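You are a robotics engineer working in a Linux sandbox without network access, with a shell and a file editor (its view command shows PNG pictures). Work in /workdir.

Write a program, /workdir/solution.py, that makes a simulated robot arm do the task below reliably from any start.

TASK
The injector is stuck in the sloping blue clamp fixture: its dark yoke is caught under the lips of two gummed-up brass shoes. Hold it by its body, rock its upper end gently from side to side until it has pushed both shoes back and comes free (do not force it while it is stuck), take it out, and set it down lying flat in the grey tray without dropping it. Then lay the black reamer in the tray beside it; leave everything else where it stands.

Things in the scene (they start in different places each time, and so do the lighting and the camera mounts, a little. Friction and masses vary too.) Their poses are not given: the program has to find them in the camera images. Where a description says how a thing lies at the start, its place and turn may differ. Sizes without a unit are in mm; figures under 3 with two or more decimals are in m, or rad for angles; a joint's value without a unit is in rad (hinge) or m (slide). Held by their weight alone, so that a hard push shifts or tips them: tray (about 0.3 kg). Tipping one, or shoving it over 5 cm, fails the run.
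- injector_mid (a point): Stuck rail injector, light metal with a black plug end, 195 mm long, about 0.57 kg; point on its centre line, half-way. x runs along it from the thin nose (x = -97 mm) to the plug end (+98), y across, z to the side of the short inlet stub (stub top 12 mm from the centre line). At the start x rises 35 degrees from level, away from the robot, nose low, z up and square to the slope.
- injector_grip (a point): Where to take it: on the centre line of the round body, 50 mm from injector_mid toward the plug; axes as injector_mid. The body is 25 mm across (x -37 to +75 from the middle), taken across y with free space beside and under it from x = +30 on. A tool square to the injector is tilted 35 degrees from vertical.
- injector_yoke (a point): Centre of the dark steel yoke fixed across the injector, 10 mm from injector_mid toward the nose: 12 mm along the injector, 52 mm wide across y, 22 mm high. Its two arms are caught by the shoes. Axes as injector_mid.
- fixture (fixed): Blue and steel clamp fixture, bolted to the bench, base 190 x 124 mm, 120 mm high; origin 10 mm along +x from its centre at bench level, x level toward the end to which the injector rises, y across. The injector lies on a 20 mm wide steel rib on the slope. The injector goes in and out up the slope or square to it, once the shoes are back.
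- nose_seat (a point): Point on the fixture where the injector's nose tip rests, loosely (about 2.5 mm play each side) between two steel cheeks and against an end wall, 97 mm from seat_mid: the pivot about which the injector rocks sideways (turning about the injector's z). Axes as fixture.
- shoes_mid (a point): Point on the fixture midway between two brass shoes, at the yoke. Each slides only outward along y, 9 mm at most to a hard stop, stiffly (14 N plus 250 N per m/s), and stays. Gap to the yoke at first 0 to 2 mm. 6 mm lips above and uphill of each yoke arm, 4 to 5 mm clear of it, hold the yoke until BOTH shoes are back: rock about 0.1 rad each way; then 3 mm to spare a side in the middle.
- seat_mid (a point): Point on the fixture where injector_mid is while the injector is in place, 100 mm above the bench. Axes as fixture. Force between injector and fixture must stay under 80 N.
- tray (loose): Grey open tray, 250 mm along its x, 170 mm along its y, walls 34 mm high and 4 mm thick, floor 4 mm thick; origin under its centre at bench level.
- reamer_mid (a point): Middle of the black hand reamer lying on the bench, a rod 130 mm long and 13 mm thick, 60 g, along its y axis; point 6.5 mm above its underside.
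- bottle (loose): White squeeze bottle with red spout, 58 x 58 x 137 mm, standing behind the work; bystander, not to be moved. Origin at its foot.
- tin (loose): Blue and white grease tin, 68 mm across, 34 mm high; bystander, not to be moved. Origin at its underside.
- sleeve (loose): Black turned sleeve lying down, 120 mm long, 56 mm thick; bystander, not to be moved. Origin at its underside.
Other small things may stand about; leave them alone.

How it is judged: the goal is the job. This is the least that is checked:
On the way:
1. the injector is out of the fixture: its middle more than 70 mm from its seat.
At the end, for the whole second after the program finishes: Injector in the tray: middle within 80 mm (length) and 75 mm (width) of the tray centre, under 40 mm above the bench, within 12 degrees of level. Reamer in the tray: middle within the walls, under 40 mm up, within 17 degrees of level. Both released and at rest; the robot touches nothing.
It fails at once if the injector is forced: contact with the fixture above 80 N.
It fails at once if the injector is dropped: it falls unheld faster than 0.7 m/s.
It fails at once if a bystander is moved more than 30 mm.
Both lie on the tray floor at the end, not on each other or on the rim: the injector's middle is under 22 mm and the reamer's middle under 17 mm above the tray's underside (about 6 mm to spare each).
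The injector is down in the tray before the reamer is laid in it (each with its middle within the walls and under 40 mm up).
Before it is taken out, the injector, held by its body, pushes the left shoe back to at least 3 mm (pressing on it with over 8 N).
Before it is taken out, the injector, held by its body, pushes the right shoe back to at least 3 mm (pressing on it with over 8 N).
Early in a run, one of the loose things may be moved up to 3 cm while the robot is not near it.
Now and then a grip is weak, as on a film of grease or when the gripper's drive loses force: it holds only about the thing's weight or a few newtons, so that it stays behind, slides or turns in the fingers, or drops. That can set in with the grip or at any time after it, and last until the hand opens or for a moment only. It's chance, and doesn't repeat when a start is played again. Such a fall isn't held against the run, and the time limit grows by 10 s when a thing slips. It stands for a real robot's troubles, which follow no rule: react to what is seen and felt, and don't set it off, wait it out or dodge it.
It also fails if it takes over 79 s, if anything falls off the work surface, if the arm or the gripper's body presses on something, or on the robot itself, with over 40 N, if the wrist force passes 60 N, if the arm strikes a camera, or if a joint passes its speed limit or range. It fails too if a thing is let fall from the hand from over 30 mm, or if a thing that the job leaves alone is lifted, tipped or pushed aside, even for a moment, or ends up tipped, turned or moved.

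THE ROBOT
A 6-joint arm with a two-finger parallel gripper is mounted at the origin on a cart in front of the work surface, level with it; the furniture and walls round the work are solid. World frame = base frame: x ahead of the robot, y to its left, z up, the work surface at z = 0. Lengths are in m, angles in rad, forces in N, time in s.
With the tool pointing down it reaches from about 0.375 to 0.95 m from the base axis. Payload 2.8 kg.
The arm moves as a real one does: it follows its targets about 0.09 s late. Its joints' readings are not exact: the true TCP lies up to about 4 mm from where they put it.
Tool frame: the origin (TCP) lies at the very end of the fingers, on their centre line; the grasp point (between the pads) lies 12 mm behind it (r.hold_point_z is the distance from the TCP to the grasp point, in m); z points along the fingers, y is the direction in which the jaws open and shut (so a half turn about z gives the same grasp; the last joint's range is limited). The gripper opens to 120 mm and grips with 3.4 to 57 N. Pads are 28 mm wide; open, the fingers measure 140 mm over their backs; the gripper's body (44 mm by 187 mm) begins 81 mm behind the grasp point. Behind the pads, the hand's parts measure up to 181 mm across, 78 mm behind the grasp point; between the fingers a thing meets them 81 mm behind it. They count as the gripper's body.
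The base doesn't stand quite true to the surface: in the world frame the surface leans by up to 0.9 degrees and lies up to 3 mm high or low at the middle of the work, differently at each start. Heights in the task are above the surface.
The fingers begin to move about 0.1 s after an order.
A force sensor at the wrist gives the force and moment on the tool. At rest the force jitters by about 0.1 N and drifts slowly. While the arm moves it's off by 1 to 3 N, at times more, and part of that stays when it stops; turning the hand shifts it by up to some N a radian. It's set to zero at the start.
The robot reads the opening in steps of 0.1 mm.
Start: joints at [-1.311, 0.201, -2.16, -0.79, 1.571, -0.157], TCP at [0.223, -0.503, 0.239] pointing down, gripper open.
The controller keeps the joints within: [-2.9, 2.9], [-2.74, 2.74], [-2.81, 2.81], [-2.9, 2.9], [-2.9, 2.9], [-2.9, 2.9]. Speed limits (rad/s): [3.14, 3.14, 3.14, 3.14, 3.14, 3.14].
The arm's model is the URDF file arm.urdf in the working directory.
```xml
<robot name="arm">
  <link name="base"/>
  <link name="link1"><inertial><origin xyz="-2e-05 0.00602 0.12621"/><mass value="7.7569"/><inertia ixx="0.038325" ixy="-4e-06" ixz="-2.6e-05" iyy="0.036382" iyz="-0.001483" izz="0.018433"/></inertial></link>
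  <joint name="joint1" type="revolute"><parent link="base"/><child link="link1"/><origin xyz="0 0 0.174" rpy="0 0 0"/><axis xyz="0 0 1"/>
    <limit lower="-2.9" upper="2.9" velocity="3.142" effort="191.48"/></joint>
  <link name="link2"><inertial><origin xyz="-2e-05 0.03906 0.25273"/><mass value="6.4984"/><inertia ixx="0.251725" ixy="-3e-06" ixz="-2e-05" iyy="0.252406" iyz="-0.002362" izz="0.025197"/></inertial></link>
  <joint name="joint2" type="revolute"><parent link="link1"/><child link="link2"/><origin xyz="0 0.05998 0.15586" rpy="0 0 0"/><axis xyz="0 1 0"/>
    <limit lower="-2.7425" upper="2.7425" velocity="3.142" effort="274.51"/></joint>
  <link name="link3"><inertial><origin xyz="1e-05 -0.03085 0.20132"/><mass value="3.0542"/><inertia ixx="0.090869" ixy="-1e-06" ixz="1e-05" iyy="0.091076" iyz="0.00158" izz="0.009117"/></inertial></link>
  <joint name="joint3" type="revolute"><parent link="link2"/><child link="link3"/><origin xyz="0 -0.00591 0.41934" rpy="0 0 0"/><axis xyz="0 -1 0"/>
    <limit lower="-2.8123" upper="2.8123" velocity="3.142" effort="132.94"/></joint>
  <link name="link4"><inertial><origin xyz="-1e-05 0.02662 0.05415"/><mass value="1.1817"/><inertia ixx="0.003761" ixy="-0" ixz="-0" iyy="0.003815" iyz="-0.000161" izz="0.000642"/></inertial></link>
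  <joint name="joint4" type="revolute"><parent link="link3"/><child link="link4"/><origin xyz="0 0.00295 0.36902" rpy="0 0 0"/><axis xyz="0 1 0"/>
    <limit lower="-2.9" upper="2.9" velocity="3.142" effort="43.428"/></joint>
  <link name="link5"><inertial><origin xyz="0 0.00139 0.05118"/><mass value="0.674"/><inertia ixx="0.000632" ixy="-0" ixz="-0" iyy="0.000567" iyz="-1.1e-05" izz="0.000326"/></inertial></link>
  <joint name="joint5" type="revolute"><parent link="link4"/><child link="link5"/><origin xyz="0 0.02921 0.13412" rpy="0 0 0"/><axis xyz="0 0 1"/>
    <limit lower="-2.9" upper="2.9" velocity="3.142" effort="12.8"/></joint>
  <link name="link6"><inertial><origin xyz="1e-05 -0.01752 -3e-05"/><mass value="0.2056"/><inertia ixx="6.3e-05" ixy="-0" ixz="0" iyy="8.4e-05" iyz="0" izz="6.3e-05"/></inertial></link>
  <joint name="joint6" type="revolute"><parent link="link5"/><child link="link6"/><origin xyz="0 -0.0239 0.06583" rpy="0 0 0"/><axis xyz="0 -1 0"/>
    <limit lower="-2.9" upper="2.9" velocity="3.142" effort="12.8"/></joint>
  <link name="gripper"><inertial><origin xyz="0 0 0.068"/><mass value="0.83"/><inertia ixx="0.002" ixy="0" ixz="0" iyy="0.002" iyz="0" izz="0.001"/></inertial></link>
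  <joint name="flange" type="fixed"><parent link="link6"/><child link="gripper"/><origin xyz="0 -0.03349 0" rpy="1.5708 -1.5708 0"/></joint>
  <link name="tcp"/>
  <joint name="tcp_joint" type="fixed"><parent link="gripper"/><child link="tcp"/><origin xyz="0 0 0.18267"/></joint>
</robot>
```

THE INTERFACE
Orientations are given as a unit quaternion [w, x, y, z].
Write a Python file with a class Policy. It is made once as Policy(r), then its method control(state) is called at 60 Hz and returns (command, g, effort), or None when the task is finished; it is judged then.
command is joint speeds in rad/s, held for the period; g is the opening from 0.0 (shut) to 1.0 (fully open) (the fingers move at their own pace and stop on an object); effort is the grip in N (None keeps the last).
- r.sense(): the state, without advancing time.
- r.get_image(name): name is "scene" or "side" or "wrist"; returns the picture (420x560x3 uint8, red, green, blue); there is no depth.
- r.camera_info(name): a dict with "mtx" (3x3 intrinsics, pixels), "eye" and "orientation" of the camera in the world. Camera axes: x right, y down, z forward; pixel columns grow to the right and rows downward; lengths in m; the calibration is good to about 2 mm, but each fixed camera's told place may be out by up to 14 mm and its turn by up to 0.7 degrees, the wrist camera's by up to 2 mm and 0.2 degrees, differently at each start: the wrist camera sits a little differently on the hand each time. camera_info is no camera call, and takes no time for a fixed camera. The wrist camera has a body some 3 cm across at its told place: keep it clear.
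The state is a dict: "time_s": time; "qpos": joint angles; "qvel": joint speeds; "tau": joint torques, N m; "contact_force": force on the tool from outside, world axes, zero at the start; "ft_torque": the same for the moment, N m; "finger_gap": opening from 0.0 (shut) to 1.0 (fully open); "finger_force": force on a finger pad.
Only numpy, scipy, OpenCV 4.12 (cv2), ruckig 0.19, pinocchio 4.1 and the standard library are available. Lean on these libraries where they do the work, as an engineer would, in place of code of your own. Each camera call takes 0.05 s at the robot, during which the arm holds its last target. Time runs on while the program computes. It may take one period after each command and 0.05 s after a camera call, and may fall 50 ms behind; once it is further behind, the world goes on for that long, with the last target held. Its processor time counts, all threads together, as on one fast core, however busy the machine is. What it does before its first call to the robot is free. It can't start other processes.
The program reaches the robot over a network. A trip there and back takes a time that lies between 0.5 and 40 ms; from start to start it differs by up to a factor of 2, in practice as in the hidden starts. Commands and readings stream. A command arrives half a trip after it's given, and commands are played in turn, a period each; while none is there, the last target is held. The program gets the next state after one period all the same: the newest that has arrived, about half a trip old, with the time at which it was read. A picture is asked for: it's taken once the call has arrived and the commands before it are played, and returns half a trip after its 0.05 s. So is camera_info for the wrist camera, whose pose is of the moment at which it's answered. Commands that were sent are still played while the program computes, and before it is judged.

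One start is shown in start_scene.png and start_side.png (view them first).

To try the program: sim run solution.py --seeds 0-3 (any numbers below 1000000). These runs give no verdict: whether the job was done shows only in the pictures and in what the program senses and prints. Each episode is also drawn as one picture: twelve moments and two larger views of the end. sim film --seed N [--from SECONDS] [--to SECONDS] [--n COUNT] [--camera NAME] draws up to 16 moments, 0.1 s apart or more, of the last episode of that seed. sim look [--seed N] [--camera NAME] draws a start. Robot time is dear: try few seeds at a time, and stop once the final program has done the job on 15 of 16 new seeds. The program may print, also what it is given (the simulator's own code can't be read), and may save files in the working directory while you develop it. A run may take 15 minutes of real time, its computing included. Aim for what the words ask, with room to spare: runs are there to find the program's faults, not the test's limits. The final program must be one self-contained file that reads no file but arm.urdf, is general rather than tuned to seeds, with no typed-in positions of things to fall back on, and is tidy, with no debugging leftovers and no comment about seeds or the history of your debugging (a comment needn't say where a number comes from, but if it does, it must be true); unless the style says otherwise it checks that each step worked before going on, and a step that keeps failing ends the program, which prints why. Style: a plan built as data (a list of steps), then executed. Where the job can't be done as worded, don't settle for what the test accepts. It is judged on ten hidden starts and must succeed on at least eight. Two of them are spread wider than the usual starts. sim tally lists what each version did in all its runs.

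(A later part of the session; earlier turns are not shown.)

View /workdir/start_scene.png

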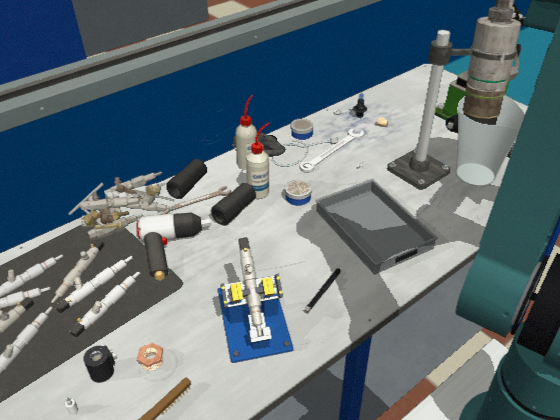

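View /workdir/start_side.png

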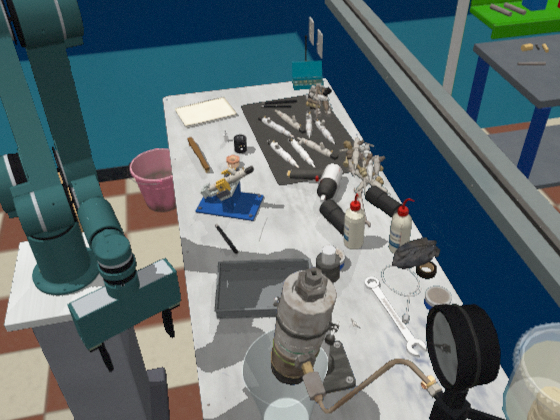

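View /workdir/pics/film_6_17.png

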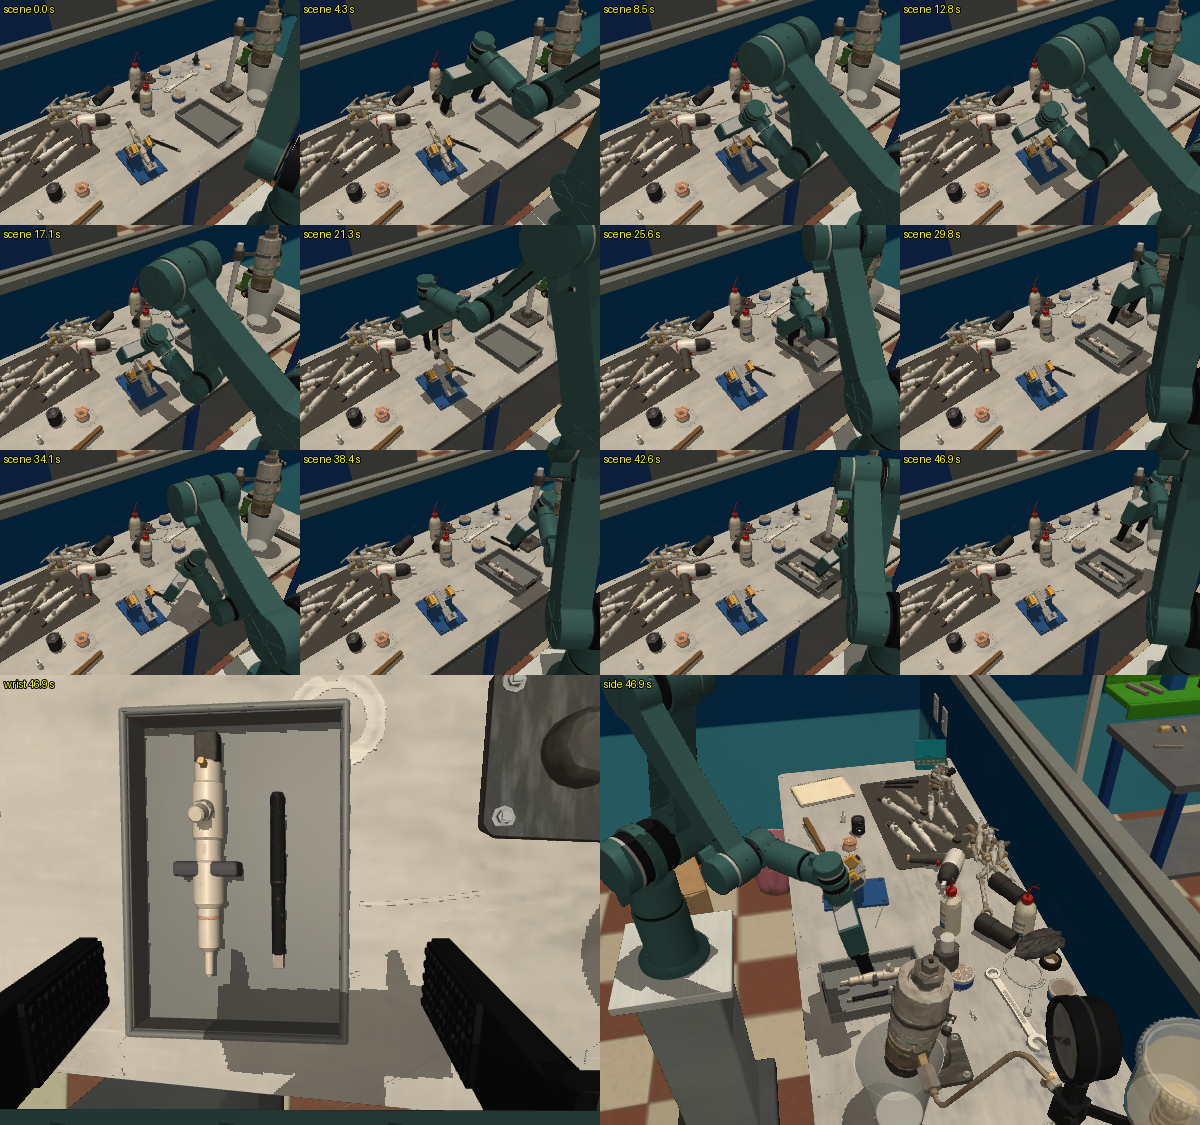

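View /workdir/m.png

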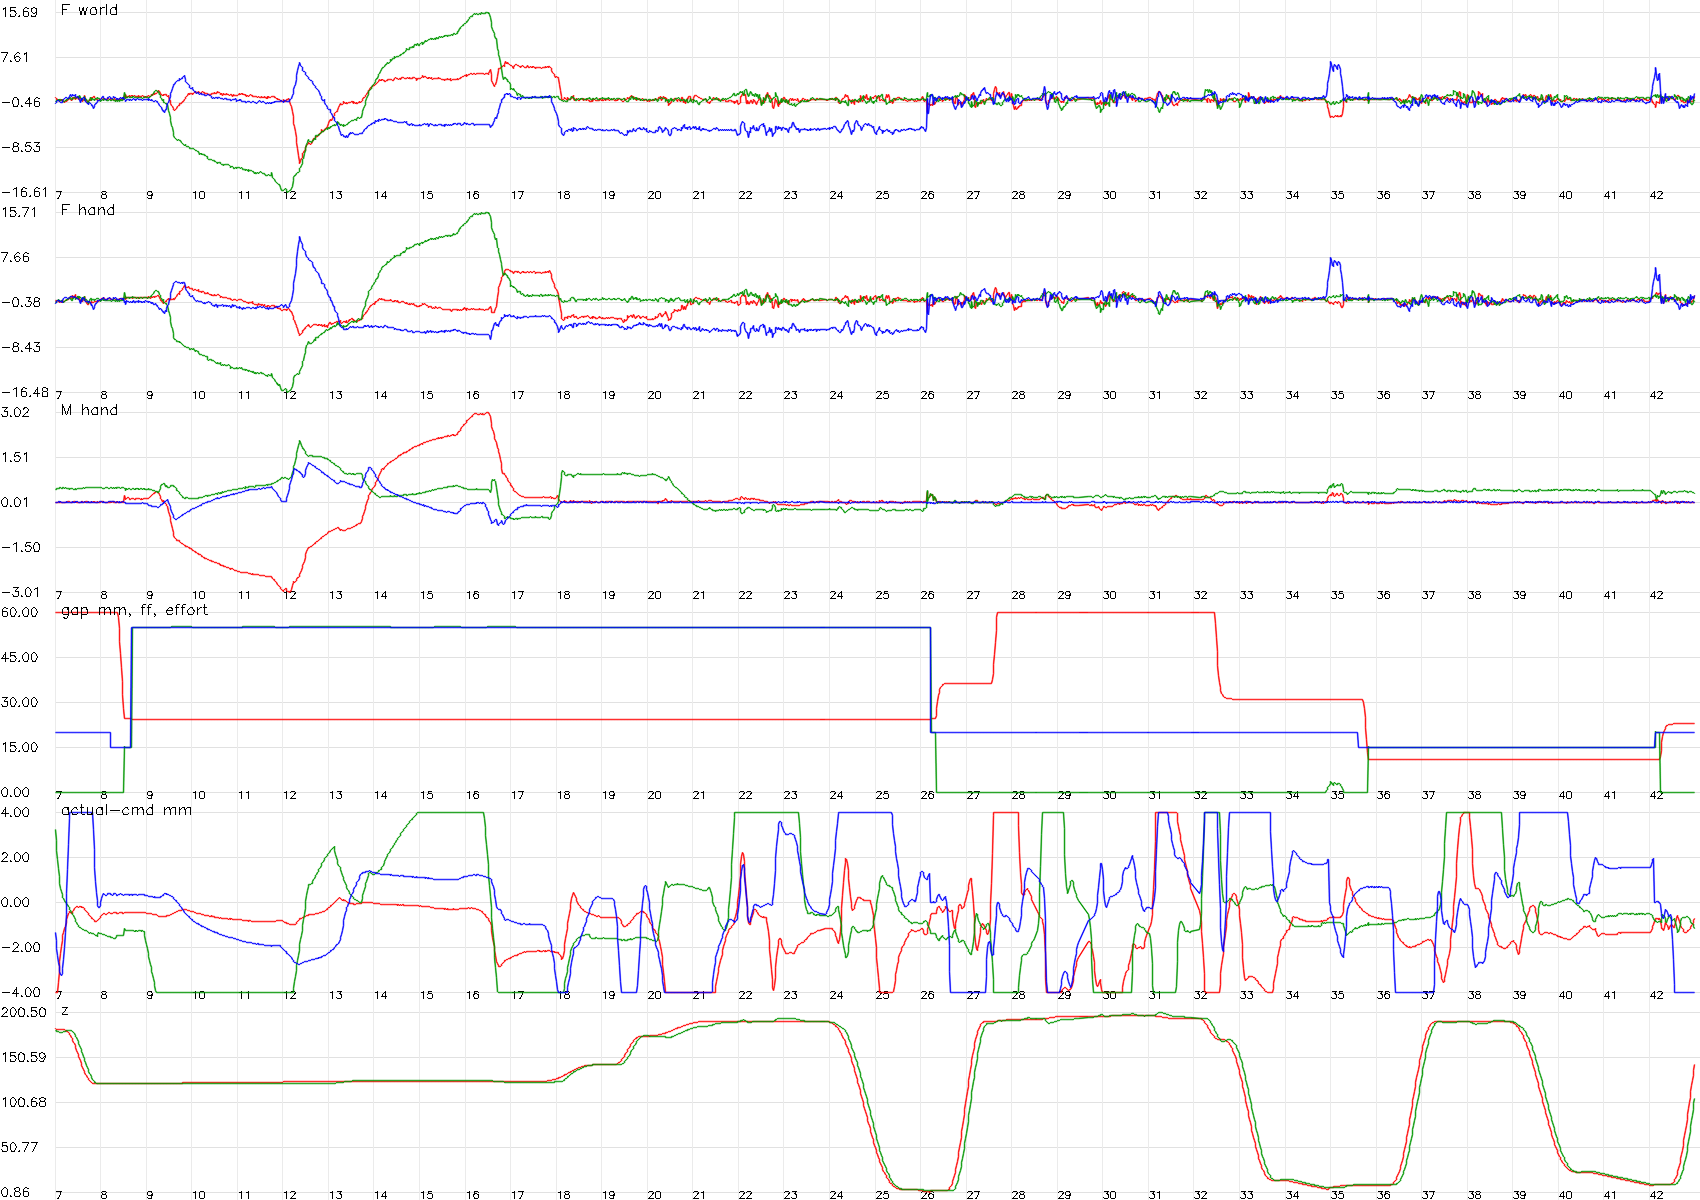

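```bash
cd /workdir; python3 - <<'E'
s=open('solution.py').read()
def rep(a,b,n=1):
    global s
    assert s.count(a)>=1,a
    s=s.replace(a,b)
def between(a,b,new):
    global s
    i=s.index(a); j=s.index(b,i) if b else len(s); s=s[:i]+new+s[j:]
between('''                  edge((-0.013, s * 0.006, 0.011)''','''        parts += [[[0.086''','''                  edge((-0.013, s * 0.006, 0.011), (-0.007, s * 0.006, 0.011), (0, -s, 0), 2, reach)]
        parts += [edge((x0, s * r, 0), (x1, s * r, 0), (0, -s, 0), count, min(reach, r), weight=0.7)
                  for x0, x1, r, count in ((0.018, 0.053, 0.0123, 4), (-0.038, -0.022, 0.012, 3),
                                           (-0.073, -0.046, 0.0087, 4), (-0.093, -0.082, 0.003, 2))]
''')
rep('''    def measure_tray(self, views):
        """Find the tray again near where it was, since it may have been moved."""
        x, y, z, yaw = self.tray[:4]
''','''    def measure_tray(self, views):
        """Find the tray again near where it was, since it may have been moved."""
        x, y, z, yaw = self.tray[:4]
        spread = (0.004, 0.004, 0.003 if len(views) > 1 else 0, 0.02, 0)
''')
rep('''[self.tray] + guesses, (0.004, 0.004, 0.003, 0.02, 0),
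                                 (0.003, 0.0015))''','''[self.tray] + guesses, spread, (0.003, 0.0015))''')
rep('''        self.poses[INJECTOR.name] = self.seat()
''','''        self.poses[INJECTOR.name] = self.seat()
        self.tray[2] = self.fixture[2] - PLATE_TOP
''')
rep("> 0.007 or abs(pose[4]) > 0.13","> 0.009 or abs(pose[4]) > 0.15")
between('    def overhang','    def rock','''    def overhang(self, hanging_free):
        """How far the held injector's weight acts from the grip, level and toward the nose."""
        arm, hand = self.arm, self.arm.actual()
        wrench = arm.wrench(8)
        force = -self.weight * UP if hanging_free else wrench[:3]
        moment = wrench[3:] + np.cross(rotation(hand)[:, 2] * (SENSOR_HEIGHT - GRIP_DEPTH), force)
        return -moment @ rotation(pose_of(np.zeros(3), self.held_yaw()))[:, 1] / self.weight

''')
rep("self.overhang() < 0.4","self.overhang(False) < 0.4")
rep("overhang, expected = self.overhang(),","overhang, expected = self.overhang(True),")
rep("(0, 0, -0.0105))","-GRIP_DEPTH * UP)")
rep("SHOE_TRAVEL = 0.009","SHOE_TRAVEL = 0.009\nGRIP_DEPTH = 0.0105                          # the injector's centre line, behind the fingertips")
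rep("expected + 0.012","expected + 0.014")
rep('''    def moment_about(self, point, samples=2):
        wrench = self.wrench(samples)''','''    def moment_about(self, point):
        wrench = self.wrench()''')
rep('''        for side in (1, -1):
            while True:''','''        def yoke_place():
            return (to_world(arm.actual(), yoke_in_hand) - pivot) @ axes[:, 1]

        for side in (1, -1):
            while True:''')
rep('''                load = -side * on_yoke
                travel = side * (to_world(arm.actual(), yoke_in_hand) - pivot) @ axes[:, 1]
''','''                load, travel = -side * on_yoke, side * yoke_place()
''')
between('            stops.append((yoke','            raise StepFailed("the shoes','''            stops.append(yoke_place())
        yoke = middle = np.mean(stops)
        self.seat_grip = hand(middle, np.array([0, middle / 2, 0]))
        nose = np.array([0.0015, middle / 2, max(nose[2], 0.001)])
        yield from arm.move(hand(yoke, nose), speed=0.04, max_force=50.0)
        yield from arm.wait(0.15)
        for _ in range(round(1.0 / DT)):
            error = middle - yoke_place()
            if abs(error) < 0.0007:
                break
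            yoke += 3.0 * error * DT
            yield from arm.servo(hand(yoke, nose))
        if stops[0] - stops[1] < 2 * SHOE_TRAVEL - 0.003:
''')
rep("yield from arm.move(shifted(hand, 0.009 * UP), speed=0.2, max_force=7.0,","yield from arm.move(shifted(hand, 0.010 * UP), speed=0.2, max_force=7.0,")
open('solution.py','w').write(s)
E
cat > dev/k.py <<'E'
import sys,pickle,numpy as np,glob
sys.path.insert(0,'.')
from solution import *
np.set_printoptions(precision=4,suppress=True,linewidth=190)
for f in sys.argv[1:]:
    D=pickle.load(open(f,'rb'));W=[View(*a) for a in D['shots']];L=D['log']
    ij=D['poses']['injector'];tr=D['tray']
    for VV in (W[5:7],W[-2:]):
      for k in range(3):
        g=ij.copy();g[2]=tr[2]+.0165;g[4]=0;g[:4]+=np.random.normal(0,1,4)*[.004,.004,.003,.02]
        p,q=fit(injector_edges,VV,g,(0.006, 0.006, 0.007, 0.05, 0.06),(.004,.003,.002));print(to_local(tr,p[:3]),p[3:5]-[tr[3],0],'%.3f'%q)
    seat=pose_of(to_world(D['fixture'],SEAT),D['fixture'][3],SLOPE)
    p,q=fit(injector_edges,W[2:4],seat,(0.006, 0.006, 0.007, 0.05, 0.06),(.004,.003,.002));print('seat',to_local(seat,p[:3]),p[3:5]-seat[3:5],q)
    t=[t for t,n in D['marks'] if n=='lay'][0];i=np.searchsorted(L[:,0],t);r=L[i-12:i-2].mean(0);print('level M',r[16:19]@rotation(r[7:13]),r[13:16],r[10:13])
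E
python3 dev/k.py data/r_*
```

```text
[0.0076 0.0389 0.0149] [ 6.2784 -0.0037] 0.478
[0.0076 0.0389 0.0149] [ 6.2778 -0.0041] 0.477
[0.0076 0.0388 0.0147] [ 6.2783 -0.002 ] 0.477
[0.007  0.0357 0.0157] [ 6.2761 -0.0087] 0.495
[0.0069 0.0358 0.0155] [ 6.2761 -0.0059] 0.490
[0.0069 0.0357 0.0157] [ 6.2768 -0.008 ] 0.490
seat [ 0.0007 -0.0002  0.0019] [ 0.0003 -0.0556] 0.5117202997207642
level M [ 0.0088 -0.2075  0.0106] [ 0.1167  0.4646 -5.3613] [-0.0497  0.0002 -0.0003]
[0.0147 0.0248 0.0153] [-0.0057 -0.0329] 0.507
[0.0146 0.0247 0.0152] [-0.0058 -0.0363] 0.507
[0.0155 0.0247 0.0138] [-0.0075 -0.0119] 0.501
[0.015  0.0243 0.0149] [-0.0051 -0.0194] 0.499
[0.0148 0.0242 0.0152] [-0.0037 -0.0215] 0.498
[0.0145 0.0251 0.012 ] [-0.0176  0.0377] 0.510
seat [ 0.0001 -0.0011  0.0048] [-0.0027 -0.0285] 0.620756983757019
level M [ 0.0108 -0.2481 -0.0002] [-0.0245  0.0607 -5.3526] [0.0519 0.0006 0.0005]
[0.0073 0.0282 0.0218] [-0.0006 -0.0402] 0.560
[0.0073 0.0282 0.0219] [ 0.0004 -0.0451] 0.561
[0.0073 0.0282 0.0217] [-0.0005 -0.042 ] 0.561
[0.0072 0.0289 0.0191] [-0.0075  0.0026] 0.557
[0.0072 0.0288 0.0192] [-0.007   0.0016] 0.557
[0.0072 0.0288 0.019 ] [-0.0075  0.0029] 0.557
seat [ 0.0011 -0.0001  0.0028] [ 0.0002 -0.043 ] 0.5492144227027893
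level M [-0.0277 -0.2143  0.0027] [ 0.1719 -0.513  -4.9557] [ 0.0705  0.0001 -0.0006]
```

```bash
cd /workdir; sed -i 's/-0.097, -0.010, 0.012, 0.050/-0.097, -0.010, 0.010, 0.050/' solution.py; cat > dev/inj.py <<'E'
_Q=Policy
class Policy(_Q):
    active=None; used=0
    def control(s,st):
        if s.active is not None and s.F[3]=='grease':
            st=dict(st); st['finger_force']=s.arm.effort if st['finger_force']>1 else 0
        return super().control(st)
    def inject(s,st,o):
        t=st['time_s']
        if s.active is None and s.used<len(FAULTS):
            F=FAULTS[s.used]
            if s.cur==F[0] and t-s.t0>F[1]: s.active=t; s.F=F; s.used+=1; print('  >>> fault',F,t)
        if s.active is not None:
            if t-s.active>s.F[2] or o[1]>0: s.active=None
            elif s.F[3]=='drop': return o[0],s.arm.held_gap/.12+.04,o[2]
            else: return o[0],o[1],3.4
        return o
E
mk(){ (cat solution.py dev/tail.py; echo "FAULTS=$2"; cat dev/inj.py) > dev/f$1.py; }; declare -f mk > dev/mk.sh
mk A "[('take_out',0,99,'grease'),('carry reamer',1.5,.3,'drop')]"; mk B "[('carry injector',0.9,.6,'grease')]"
sim run dev/fA.py --seeds 2 > A.txt & sim run dev/fB.py --seeds 9 > B.txt; wait; cat A.txt B.txt
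```

```text
seed 2: ran (66.8 s, 1.27 s of it while the program computed)
  peaks (forces smoothed over 0.04 s; joint_speed as a share of its limit): {'wrist_N': 28.93, 'joint_speed': 0.54}
  printed:
      0.0 survey
         best plate_edges [ 0.4971  0.1866  0.007  -0.2554  0.    ] 0.63
         best tray_edges [ 0.5253 -0.1371  0.     -0.2305  0.    ] 0.67
         search [0.7132 0.0625 0.0065 1.6705]
      3.1 measure_fixture
         fit plate_edges [ 0.4974  0.1874  0.0044 -0.2572  0.    ] 0.59
         fit injector_edges [ 0.4991  0.1859  0.1026 -0.2646  0.6109] 0.60
      6.2 grip injector
      9.2 rock
      17.5 take_out
      >>> fault ('take_out', 0, 99, 'grease') 17.5417
         overhang 0.0099 weight 4.79
    20.4 s, take the injector out: the injector slides in the fingers
      20.4 check injector
      20.4 locate injector
         best injector_edges [ 0.4989  0.1866  0.1001 -0.2466  0.57  ] 0.59
    23.5 s, check the injector: the injector is not in the tray
      23.5 grip injector
      26.3 rock
      26.3 take_out
         overhang 0.0283 weight 5.60
      28.6 carry injector
         overhang 0.0441 weight 5.60
         overhang 0.0430 weight 5.60
         best tray_edges [ 0.5282 -0.138  -0.0026 -0.2195  0.    ] 0.54
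      32.1 lay injector
      35.7 check injector
      35.7 locate injector
         best injector_edges [ 0.535  -0.11    0.0146 -0.2209 -0.0026] 0.53
         best tray_edges [ 0.5273 -0.1316 -0.0007 -0.2256  0.    ] 0.72
      38.6 locate reamer
         best reamer_edges [ 0.709   0.0532  0.0288  4.8136 -0.0064] 0.58
         search [0.7088 0.0636 0.0065 1.6671]
         best reamer_edges [ 0.709   0.0533  0.0288  4.8137 -0.0044] 0.58
      41.4 grip reamer
    44.7 s, grip the reamer: the hand met something
      44.7 check reamer
      44.7 locate reamer
         best reamer_edges [0.7127 0.0618 0.0276 7.983  0.0628] 0.59
    48.2 s, check the reamer: the reamer is not in the tray
      48.2 grip reamer
    51.5 s, grip the reamer: the hand met something
      51.5 check reamer
      51.5 locate reamer
         best reamer_edges [0.7121 0.0624 0.0277 7.9678 0.014 ] 0.58
         search [0.5896 0.166  0.0065 1.3098]
         best reamer_edges [ 0.7122  0.0626  0.0276  1.6831 -0.0094] 0.58
    55.1 s, check the reamer: the reamer is not in the tray
      55.1 grip reamer
    58.5 s, grip the reamer: the hand met something
      58.5 check reamer
      58.5 locate reamer
         best reamer_edges [ 0.7184  0.0533  0.027   4.8007 -0.0136] 0.62
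    62.1 s, check the reamer: the reamer is not in the tray
      62.1 grip reamer
    65.5 s, grip the reamer: the hand met something
    Stopping: 'grip the reamer' keeps failing.
    data/r_217951_62.pkl max q [1.3115 0.9528 2.5643 2.3288 1.7439 1.4321]
    rock: shoe -28 27 nose 16 sum 40 yoke 10.8 -8.2 end 0.5
    reamer in tray [0.1449 0.2229 0.0276] -1.26 -0.01
    injector in tray [0.0026 0.0227 0.0153] 0.00 -0.00
seed 2 drawn, picture: /workdir/pics/film_8_2.png
1 run
seed 9: ran (51.43 s, 1.23 s of it while the program computed)
  peaks (forces smoothed over 0.04 s; joint_speed as a share of its limit): {'wrist_N': 18.79, 'joint_speed': 0.53}
  printed:
      0.0 survey
         best plate_edges [ 0.4777 -0.1809  0.007   0.4086  0.    ] 0.57
         best tray_edges [0.473  0.1298 0.     0.2117 0.    ] 0.37
         search [ 0.4265 -0.0212  0.0065  0.4009]
      3.1 measure_fixture
         fit plate_edges [ 0.4767 -0.179   0.0056  0.3976  0.    ] 0.54
         fit injector_edges [ 0.4803 -0.178   0.1019  0.3985  0.6109] 0.51
      6.1 grip injector
      9.0 rock
      17.1 take_out
         overhang 0.0329 weight 5.62
      19.3 carry injector
      >>> fault ('carry injector', 0.9, 0.6, 'grease') 20.2417
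         overhang -0.0278 weight 5.62
         overhang 0.0168 weight 5.62
         best tray_edges [ 0.4663  0.1525 -0.0014  0.209   0.    ] 0.46
      23.4 lay injector
      31.6 check injector
      31.6 locate injector
         best injector_edges [ 0.4576  0.1788  0.0184  0.2046 -0.031 ] 0.49
         best tray_edges [ 0.4612  0.1535 -0.002   0.2101  0.    ] 0.59
      34.4 locate reamer
         best reamer_edges [ 0.4278 -0.0193  0.0081  0.4035 -0.0412] 0.66
      36.8 grip reamer
      41.5 carry reamer
      43.6 lay reamer
      46.7 check reamer
      46.7 locate reamer
         best reamer_edges [ 0.4659  0.1218  0.0092  0.2016 -0.0376] 0.67
         best tray_edges [0.4634 0.1522 0.0028 0.2071 0.    ] 0.67
    Done: the injector and the reamer lie in the tray.
    data/r_217936_45.pkl max q [1.3116 0.8387 2.6506 2.1291 2.1217 1.108 ]
    rock: shoe -26 28 nose 16 sum 38 yoke 10.1 -9.0 end -0.3
    reamer in tray [-0.0038 -0.0302  0.0064] -0.01 -0.04
    injector in tray [-0.0002  0.0272  0.0156] -0.00 -0.03
seed 9 drawn, picture: /workdir/pics/film_7_9.png
1 run
```

View /workdir/pics/film_7_9.png

```bash
cd /workdir; cat > dev/l.py <<'E'
import sys,pickle,numpy as np,glob,time
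sys.path.insert(0,'.')
from solution import *
np.set_printoptions(precision=4,suppress=True,linewidth=190)
O=[]
for f in sys.argv[1:]:
    D=pickle.load(open(f,'rb'));W=[View(*a) for a in D['shots'][:2]][::-1]
    G=scan(reamer_edges(.005),W,.0065,np.arange(0,np.pi,.09),6)
    print(f)
    for g in G:
        p,q=fit(reamer_edges,W,g,(0.004, 0.004, 0, 0.05, 0),(.004,),200);print(p[:4],'%.2f'%q,[match(reamer_edges(.004),w,p[None]) for w in W])
    O.append(np.hstack([cv2.convertScaleAbs(w.rgb,alpha=1.5) for w in W]+[cv2.convertScaleAbs(D['shots'][4][0],alpha=1.5)]))
cv2.imwrite('m.png',np.vstack(O)[...,::-1])
E
python3 dev/l.py data/r_217951_62.pkl data/r_217936_45.pkl
```

View /workdir/m.png

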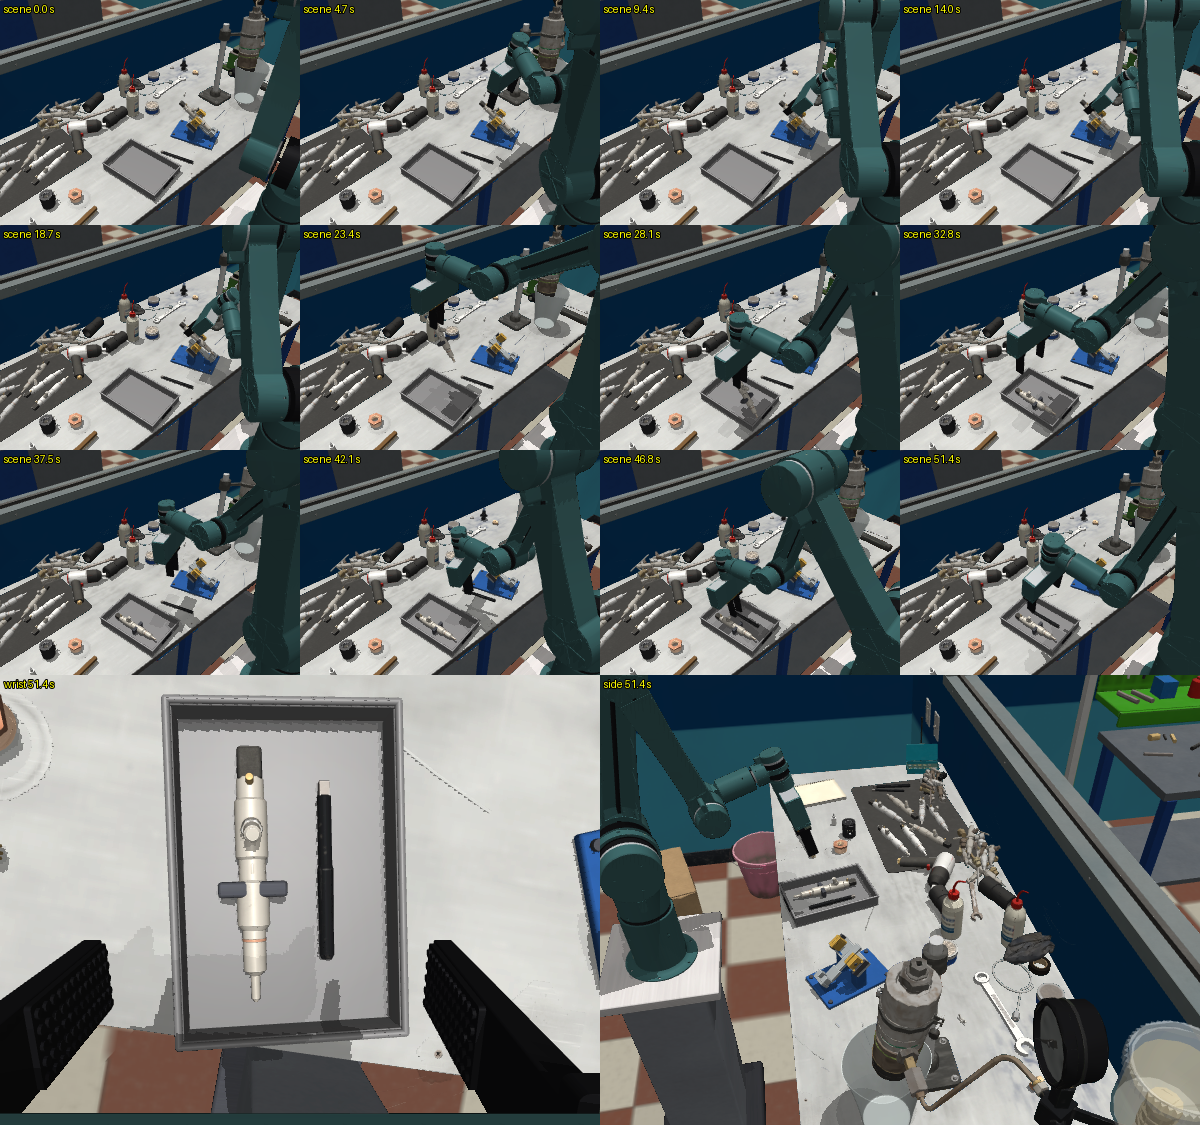

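```text
data/r_217951_62.pkl
[0.4964 0.078  0.0065 2.3356] 0.49 [array([0.9082], dtype=float32), array([0.0618], dtype=float32)]
[0.7132 0.0625 0.0065 1.6705] 0.70 [array([0.7], dtype=float32), array([0.691], dtype=float32)]
[0.4993 0.0745 0.0065 2.3192] 0.48 [array([0.8976], dtype=float32), array([0.0655], dtype=float32)]
[ 0.6089 -0.4125  0.0065  0.0067] 0.63 [array([0.6263], dtype=float32), array([0.6284], dtype=float32)]
[0.4762 0.0994 0.0065 2.2835] 0.36 [array([0.668], dtype=float32), array([0.0503], dtype=float32)]
[ 0.6557 -0.1336  0.0065  1.3557] 0.66 [array([0.6183], dtype=float32), array([0.6992], dtype=float32)]
data/r_217936_45.pkl
[ 0.4265 -0.0212  0.0065  0.4009] 0.72 [array([0.7458], dtype=float32), array([0.685], dtype=float32)]
[ 0.6137 -0.4168  0.0065  0.0075] 0.69 [array([0.6333], dtype=float32), array([0.7416], dtype=float32)]
[0.423  0.2313 0.0065 0.2002] 0.25 [array([0.5776], dtype=float32), array([-0.0812], dtype=float32)]
[0.3977 0.2276 0.0065 0.1908] 0.24 [array([0.5155], dtype=float32), array([-0.0414], dtype=float32)]
[ 0.4372 -0.0167  0.0065  0.4096] 0.70 [array([0.714], dtype=float32), array([0.6815], dtype=float32)]
[ 0.4265 -0.0212  0.0065  0.4007] 0.72 [array([0.7455], dtype=float32), array([0.6853], dtype=float32)]
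```

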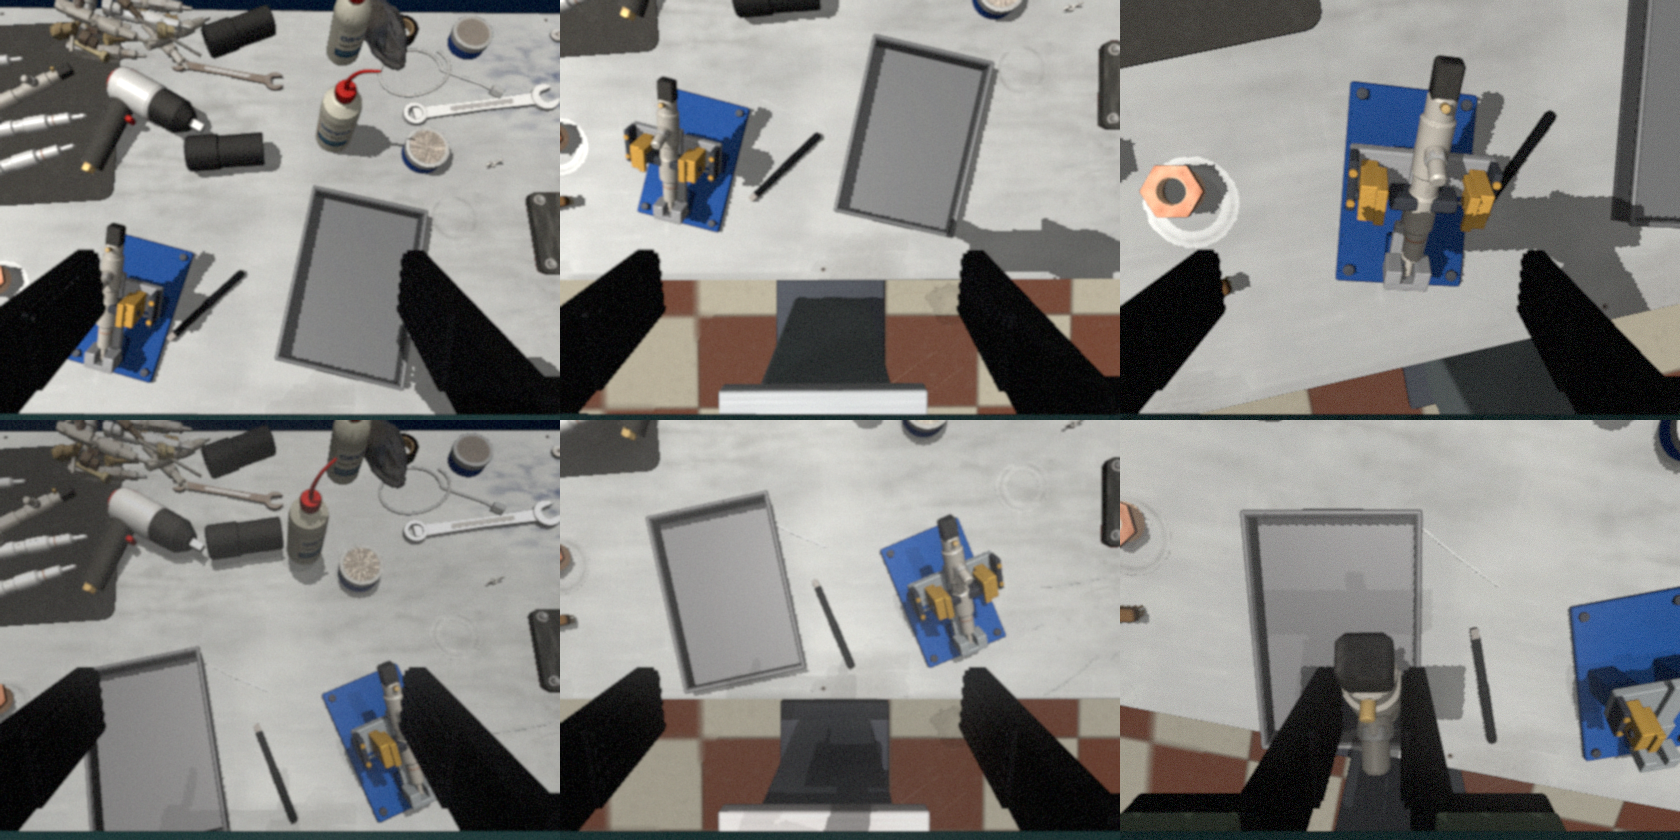

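```bash
cd /workdir; cat > dev/ed.py <<'E'
s=open('solution.py').read()
def rep(a,b):
    global s
    assert s.count(a)>=1,a
    s=s.replace(a,b)
def between(a,b,new):
    global s
    i=s.index(a); j=s.index(b,i) if b else len(s); s=s[:i]+new+s[j:]
def save(): open('solution.py','w').write(s)
E
PYTHONPATH=dev python3 - <<'E'
from ed import *
rep('"channel contrast dark light signed weight"','"channel contrast dark lights signed weight"')
between('def edges(','def box_side','''def edges(channel, contrast, parts, mirrored=False):
    """A model of point pairs.  If mirrored, each light point counts only with its twin across y."""
    rows = np.vstack(parts)
    lights = [rows[:, 3:6], rows[:, 3:6] * (1, -1, 1)] if mirrored else [rows[:, 3:6]]
    return Edges(channel, contrast, rows[:, :3], lights, rows[:, 6] > 0,
                 (rows[:, 7] / rows[:, 7].sum()).astype(np.float32))


''')
between('''    parts += [edge((x, -0.002, 0)''','def injector_edges','''    for end, inside, beyond in ((-0.065, -0.050, -0.077), (0.055, 0.040, 0.074)):
        parts += [edge((end, -0.002, 0), (end, 0.002, 0), (np.sign(end), 0, 0), 2, reach, weight=1.5),
                  [[inside, 0, 0, beyond, 0, 0, 1, 2.5]]]
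    return edges("light", 0.8, parts, mirrored=True)


''')
rep('''    step = view.sample(model.channel, poses, model.light) - view.sample(model.channel, poses, model.dark)
''','''    light = np.min([view.sample(model.channel, poses, points) for points in model.lights], axis=0)
    step = light - view.sample(model.channel, poses, model.dark)
''')
between('def scan(','    best, best_yaw','''def scan(model, view, z, yaws, count=1, area=SEARCH_AREA, cell=0.004):
    """Slide a model over a plan of the bench at height z; returns the best separate poses."""
    x0, x1, y0, y1 = area
    rim, rows, cols = int(0.16 / cell), int((x1 - x0) / cell), int((y1 - y0) / cell)
    height = z + np.median(model.dark[:, 2])
    to_plane = np.array([[0, cell, x0 - rim * cell], [cell, 0, y0 - rim * cell], [0, 0, height], [0, 0, 1]])
    plan = cv2.warpPerspective(view.feature[model.channel] / model.contrast, view.matrix @ to_plane,
                               (cols + 2 * rim, rows + 2 * rim),
                               flags=cv2.WARP_INVERSE_MAP | cv2.INTER_LINEAR, borderValue=np.nan)
    scores = np.zeros((len(yaws), rows, cols), np.float32)
    for score, yaw in zip(scores, yaws):
        points = to_world(pose_of(np.zeros(3), yaw), np.stack([model.dark, *model.lights], axis=1))
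        cells = np.rint(points[..., :2] / cell).astype(int) + rim
        for pair, signed, weight in zip(cells, model.signed, model.weight):
            dark, *lights = (plan[i:i + rows, j:j + cols] for i, j in pair)
            step = cv2.patchNaNs(np.minimum(lights[0], lights[-1]) - dark, 0)
            score += weight * np.tanh(step if signed else np.abs(step))
''')
between('    def overview(','    def measure_fixture','''    def overview(self, pitch=0.28):
        """A picture of the bench from high up."""
        pose = pose_of(np.zeros(3), 0.0, pitch)
        pose[:3] = OVERVIEW_EYE - rotation(pose) @ CAMERA_IN_HAND
        yield from self.withdraw()
        yield from self.arm.move(pose, speed=0.6)
        return (yield from self.arm.picture())

    def survey(self):
        view = yield from self.overview()
        spread = (0.005, 0.005, 0, 0.03, 0)
        guesses = scan(plate_edges(0.005), view, PLATE_TOP, np.radians(np.arange(-70, 71, 5)))
        self.fixture, fixture_match = best_fit(plate_edges, [view], guesses, spread, (0.003,))
        guesses = scan(tray_edges(0.006), view, 0.0, np.radians(np.arange(-90, 90, 4)), 5)
        self.tray, tray_match = best_fit(tray_edges, [view], guesses, spread, (0.004, 0.002))
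        self.poses[REAMER.name] = self.search(REAMER, view, SEARCH_AREA, (0.0,))[0]
        self.arm.resync()
        if fixture_match < 0.3 or tray_match < 0.3:
            raise StepFailed("the fixture or the tray is not to be seen")
        self.bottles = bottles_in((yield from self.overview(pitch=0.55)))

''')
rep("CAMERA_TILT = ","OVERVIEW_EYE = np.array([0.45, -0.03, 0.64])\nCAMERA_TILT = ")
rep("scan(tray_edges(0.005), views, z,","scan(tray_edges(0.005), views[-1], z,")
rep("def search(self, thing, views,","def search(self, thing, view,")
rep("scan(thing.shape(0.005), views, z +","scan(thing.shape(0.005), view, z +")
rep("fit(thing.shape, views, g, (0.004, 0.004, 0, 0.05, 0)","fit(thing.shape, [view], g, (0.004, 0.004, 0, 0.05, 0)")
rep("self.search(thing, views[:1],","self.search(thing, views[0],")
rep("< 0.4 * expected","< 0.5 * expected")
save()
E
cat > dev/l.py <<'E'
import sys,pickle,numpy as np,glob,time
sys.path.insert(0,'.')
from solution import *
np.set_printoptions(precision=3,suppress=True,linewidth=190)
P=Policy(None)
for f in sys.argv[1:]:
    D=pickle.load(open(f,'rb'));W=[View(*a) for a in D['shots']]
    print(f)
    for w in W[:2]:
        G=scan(reamer_edges(.005),w,.0065,np.arange(0,np.pi,.09),7)
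        print('  ',[ '%.2f,%.2f: %.2f'%(p[0],p[1],q) for p,q in (fit(reamer_edges,[w],g,(0.004, 0.004, 0, 0.05, 0),(.004,),200) for g in G)])
    for nm,VV in (('inj',W[5:7]),('rm',W[7:9]),('end',W[-2:])):
      c=(VV[0].eye+VV[1].eye)/2
      for th in (REAMER,INJECTOR):
        G=P.search(th,VV[0],np.repeat(c[:2],2)+(-.14,.14,-.14,.14),(0,.08))
        print('  ',nm,th.name,['%.2f,%.2f,%.3f: %.2f'%(*p[:3],q) for p,q in (fit(th.shape,VV,g,(0.008, 0.008, 0.018, 0.08, 0.22),(.005,.004,.003,.002),2000) for g in G[:5])])
E
python3 dev/l.py data/r_*
```

```text
data/r_217303_14.pkl
   ['0.52,0.09: 0.83', '0.43,0.17: 0.55', '0.61,-0.41: 0.54', '0.62,0.28: 0.62', '0.44,0.34: 0.52', '0.52,0.09: 0.79', '0.62,0.23: 0.59']
   ['0.52,0.08: 0.96', '0.52,0.08: 0.96', '0.62,0.28: 0.59', '0.52,0.08: 0.95', '0.56,0.16: 0.55', '0.48,0.16: 0.47', '0.44,0.17: 0.57']
   inj reamer ['0.59,0.24,0.089: 0.44', '0.51,0.12,0.105: 0.38', '0.56,0.14,0.022: 0.31', '0.44,0.29,0.102: 0.24', '0.42,0.32,0.009: 0.25']
   inj injector ['0.50,0.26,0.018: 0.48', '0.55,0.14,0.015: 0.36', '0.55,0.14,0.015: 0.36', '0.37,0.25,0.078: 0.32', '0.44,0.36,-0.007: 0.21']
   rm reamer ['0.51,0.08,0.003: 0.75', '0.51,0.08,0.003: 0.75', '0.50,0.09,0.096: 0.43', '0.50,0.09,0.096: 0.43', '0.51,0.08,0.003: 0.75']
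   rm injector ['0.55,0.14,-0.000: 0.34', '0.47,0.07,0.011: 0.24', '0.65,0.08,0.070: 0.24', '0.54,0.09,0.002: 0.24', '0.47,0.08,0.059: 0.22']
   end reamer ['0.49,0.19,0.008: 0.76', '0.49,0.19,0.008: 0.76', '0.48,0.19,0.009: 0.76', '0.48,0.19,0.009: 0.76', '0.58,0.23,0.100: 0.44']
   end injector ['0.50,0.26,0.019: 0.49', '0.53,0.29,0.001: 0.29', '0.53,0.17,0.037: 0.26', '0.50,0.19,0.122: 0.24', '0.47,0.27,-0.000: 0.23']
data/r_217753_59.pkl
   ['0.53,0.02: 0.94', '0.61,-0.41: 0.74', '0.45,-0.32: 0.71', '0.58,-0.31: 0.71', '0.63,-0.20: 0.69', '0.53,0.02: 0.94', '0.53,-0.31: 0.60']
   ['0.53,0.02: 0.95', '0.61,-0.41: 0.74', '0.63,-0.20: 0.68', '0.53,0.02: 0.95', '0.58,-0.31: 0.62', '0.63,-0.25: 0.62', '0.53,0.02: 0.91']
   inj reamer ['0.60,-0.21,0.085: 0.53', '0.60,-0.21,0.085: 0.53', '0.54,-0.26,0.106: 0.35', '0.61,-0.19,0.056: 0.49', '0.58,-0.31,0.008: 0.45']
   inj injector ['0.52,-0.20,0.015: 0.50', '0.50,-0.20,0.016: 0.35', '0.58,-0.27,0.103: 0.22', '0.52,-0.18,0.091: 0.31', '0.55,-0.33,0.075: 0.25']
   rm reamer ['0.55,0.04,0.006: 0.89', '0.54,0.03,0.008: 0.90', '0.54,0.03,0.008: 0.90', '0.55,0.02,0.077: 0.45', '0.54,0.01,0.106: 0.46']
   rm injector ['0.53,0.09,0.011: 0.29', '0.54,0.10,0.075: 0.30', '0.56,0.05,0.003: 0.28', '0.44,0.04,0.094: 0.23', '0.50,0.10,0.116: 0.26']
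   end reamer ['0.51,-0.26,0.005: 0.87', '0.50,-0.24,0.088: 0.50', '0.48,-0.28,0.122: 0.50', '0.54,-0.27,0.123: 0.44', '0.44,-0.31,0.009: 0.35']
   end injector ['0.52,-0.20,0.016: 0.50', '0.56,-0.25,0.006: 0.29', '0.39,-0.29,0.003: 0.28', '0.56,-0.27,0.072: 0.30', '0.44,-0.24,0.114: 0.27']
data/r_217754_23.pkl
   ['0.43,0.05: 0.82', '0.63,0.23: 0.79', '0.63,0.27: 0.74', '0.45,0.14: 0.65', '0.57,0.32: 0.68', '0.50,0.31: 0.62', '0.62,-0.42: 0.59']
   ['0.43,0.05: 0.80', '0.63,0.22: 0.71', '0.63,0.27: 0.67', '0.61,-0.42: 0.64', '0.58,0.14: 0.64', '0.76,0.24: 0.64', '0.45,0.13: 0.63']
   inj reamer ['0.60,0.27,0.077: 0.61', '0.62,0.28,0.016: 0.62', '0.59,0.27,0.091: 0.61', '0.54,0.20,0.109: 0.34', '0.61,0.23,0.042: 0.58']
   inj injector ['0.50,0.27,0.020: 0.56', '0.47,0.15,0.096: 0.15', '0.46,0.10,0.013: 0.34', '0.57,0.36,0.058: 0.28', '0.50,0.16,0.021: 0.30']
   rm reamer ['0.43,0.05,0.011: 0.80', '0.43,0.05,0.011: 0.80', '0.43,0.05,0.011: 0.80', '0.43,0.05,0.011: 0.80', '0.43,0.05,0.011: 0.80']
   rm injector ['0.45,0.07,0.013: 0.33', '0.43,0.15,0.011: 0.29', '0.39,0.04,0.008: 0.29', '0.42,0.00,0.009: 0.23', '0.35,0.15,0.036: 0.23']
   end reamer ['0.60,0.24,0.088: 0.65', '0.50,0.20,0.010: 0.79', '0.55,0.29,0.092: 0.40', '0.50,0.18,0.108: 0.43', '0.62,0.23,0.027: 0.61']
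   end injector ['0.50,0.27,0.017: 0.56', '0.53,0.29,0.105: 0.28', '0.47,0.28,0.119: 0.27', '0.55,0.18,0.010: 0.35', '0.53,0.17,0.094: 0.26']
data/r_217936_45.pkl
   ['0.61,-0.42: 0.75', '0.43,-0.02: 0.77', '0.40,0.21: 0.64', '0.44,-0.02: 0.77', '0.53,0.23: 0.55', '0.48,0.22: 0.50', '0.44,0.21: 0.50']
   ['0.43,-0.02: 0.81', '0.61,-0.42: 0.61', '0.43,-0.02: 0.80', '0.43,-0.02: 0.81', '0.42,0.23: 0.50', '0.39,0.22: 0.47', '0.58,0.17: 0.45']
   inj reamer ['0.55,0.17,0.121: 0.41', '0.49,0.21,0.122: 0.31', '0.55,0.09,0.016: 0.41', '0.55,0.09,0.017: 0.41', '0.52,0.25,0.013: 0.31']
   inj injector ['0.46,0.18,0.019: 0.49', '0.56,0.19,0.017: 0.32', '0.52,0.11,0.086: 0.26', '0.52,0.11,0.084: 0.26', '0.51,0.25,0.013: 0.24']
   rm reamer ['0.44,-0.02,0.009: 0.75', '0.44,-0.02,0.009: 0.75', '0.44,-0.01,0.086: 0.38', '0.44,-0.01,0.086: 0.38', '0.35,0.11,0.033: 0.42']
   rm injector ['0.39,-0.03,-0.001: 0.32', '0.42,-0.05,0.071: 0.21', '0.43,-0.04,0.062: 0.22', '0.36,0.03,0.031: 0.28', '0.40,0.05,0.077: 0.18']
   end reamer ['0.48,0.12,0.009: 0.75', '0.48,0.12,0.009: 0.75', '0.49,0.11,0.125: 0.43', '0.56,0.16,0.099: 0.37', '0.40,0.19,0.091: 0.30']
   end injector ['0.46,0.18,0.016: 0.48', '0.50,0.11,0.036: 0.28', '0.43,0.08,0.041: 0.28', '0.56,0.19,0.018: 0.32', '0.43,0.18,0.014: 0.26']
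data/r_217951_62.pkl
   ['0.49,0.05: 0.94', '0.66,-0.13: 0.73', '0.65,-0.18: 0.72', '0.61,-0.41: 0.58', '0.49,0.05: 0.93', '0.71,0.07: 0.64', '0.65,-0.18: 0.72']
   ['0.50,0.08: 0.95', '0.76,0.24: 0.71', '0.65,-0.14: 0.64', '0.61,-0.41: 0.59', '0.64,-0.18: 0.65', '0.72,0.06: 0.65', '0.50,0.08: 0.95']
   inj reamer ['0.50,0.08,0.004: 0.87', '0.50,0.08,0.004: 0.87', '0.50,0.08,0.004: 0.87', '0.50,0.08,0.004: 0.87', '0.50,0.08,0.005: 0.87']
   inj injector ['0.50,0.07,0.096: 0.22', '0.50,0.11,0.097: 0.21', '0.52,0.12,-0.027: 0.34', '0.46,0.09,-0.031: 0.31', '0.48,0.11,-0.005: 0.23']
   rm reamer ['0.63,-0.15,0.080: 0.56', '0.42,-0.08,0.031: 0.61', '0.65,-0.13,0.033: 0.60', '0.42,-0.08,0.030: 0.61', '0.64,-0.17,0.022: 0.59']
   rm injector ['0.53,-0.11,0.014: 0.53', '0.54,-0.04,0.010: 0.34', '0.52,-0.02,0.068: 0.26', '0.51,-0.07,0.098: 0.30', '0.51,0.01,0.077: 0.25']
   end reamer ['0.83,0.16,0.026: 0.31', '0.59,0.17,0.007: 0.36', '0.76,0.07,0.032: 0.43', '0.83,0.16,0.026: 0.31', '0.83,0.16,0.026: 0.31']
   end injector ['0.78,0.12,0.117: 0.31', '0.78,0.04,0.025: 0.32', '0.81,0.10,0.020: 0.28', '0.83,0.17,0.014: 0.29', '0.73,0.09,0.020: 0.32']
```

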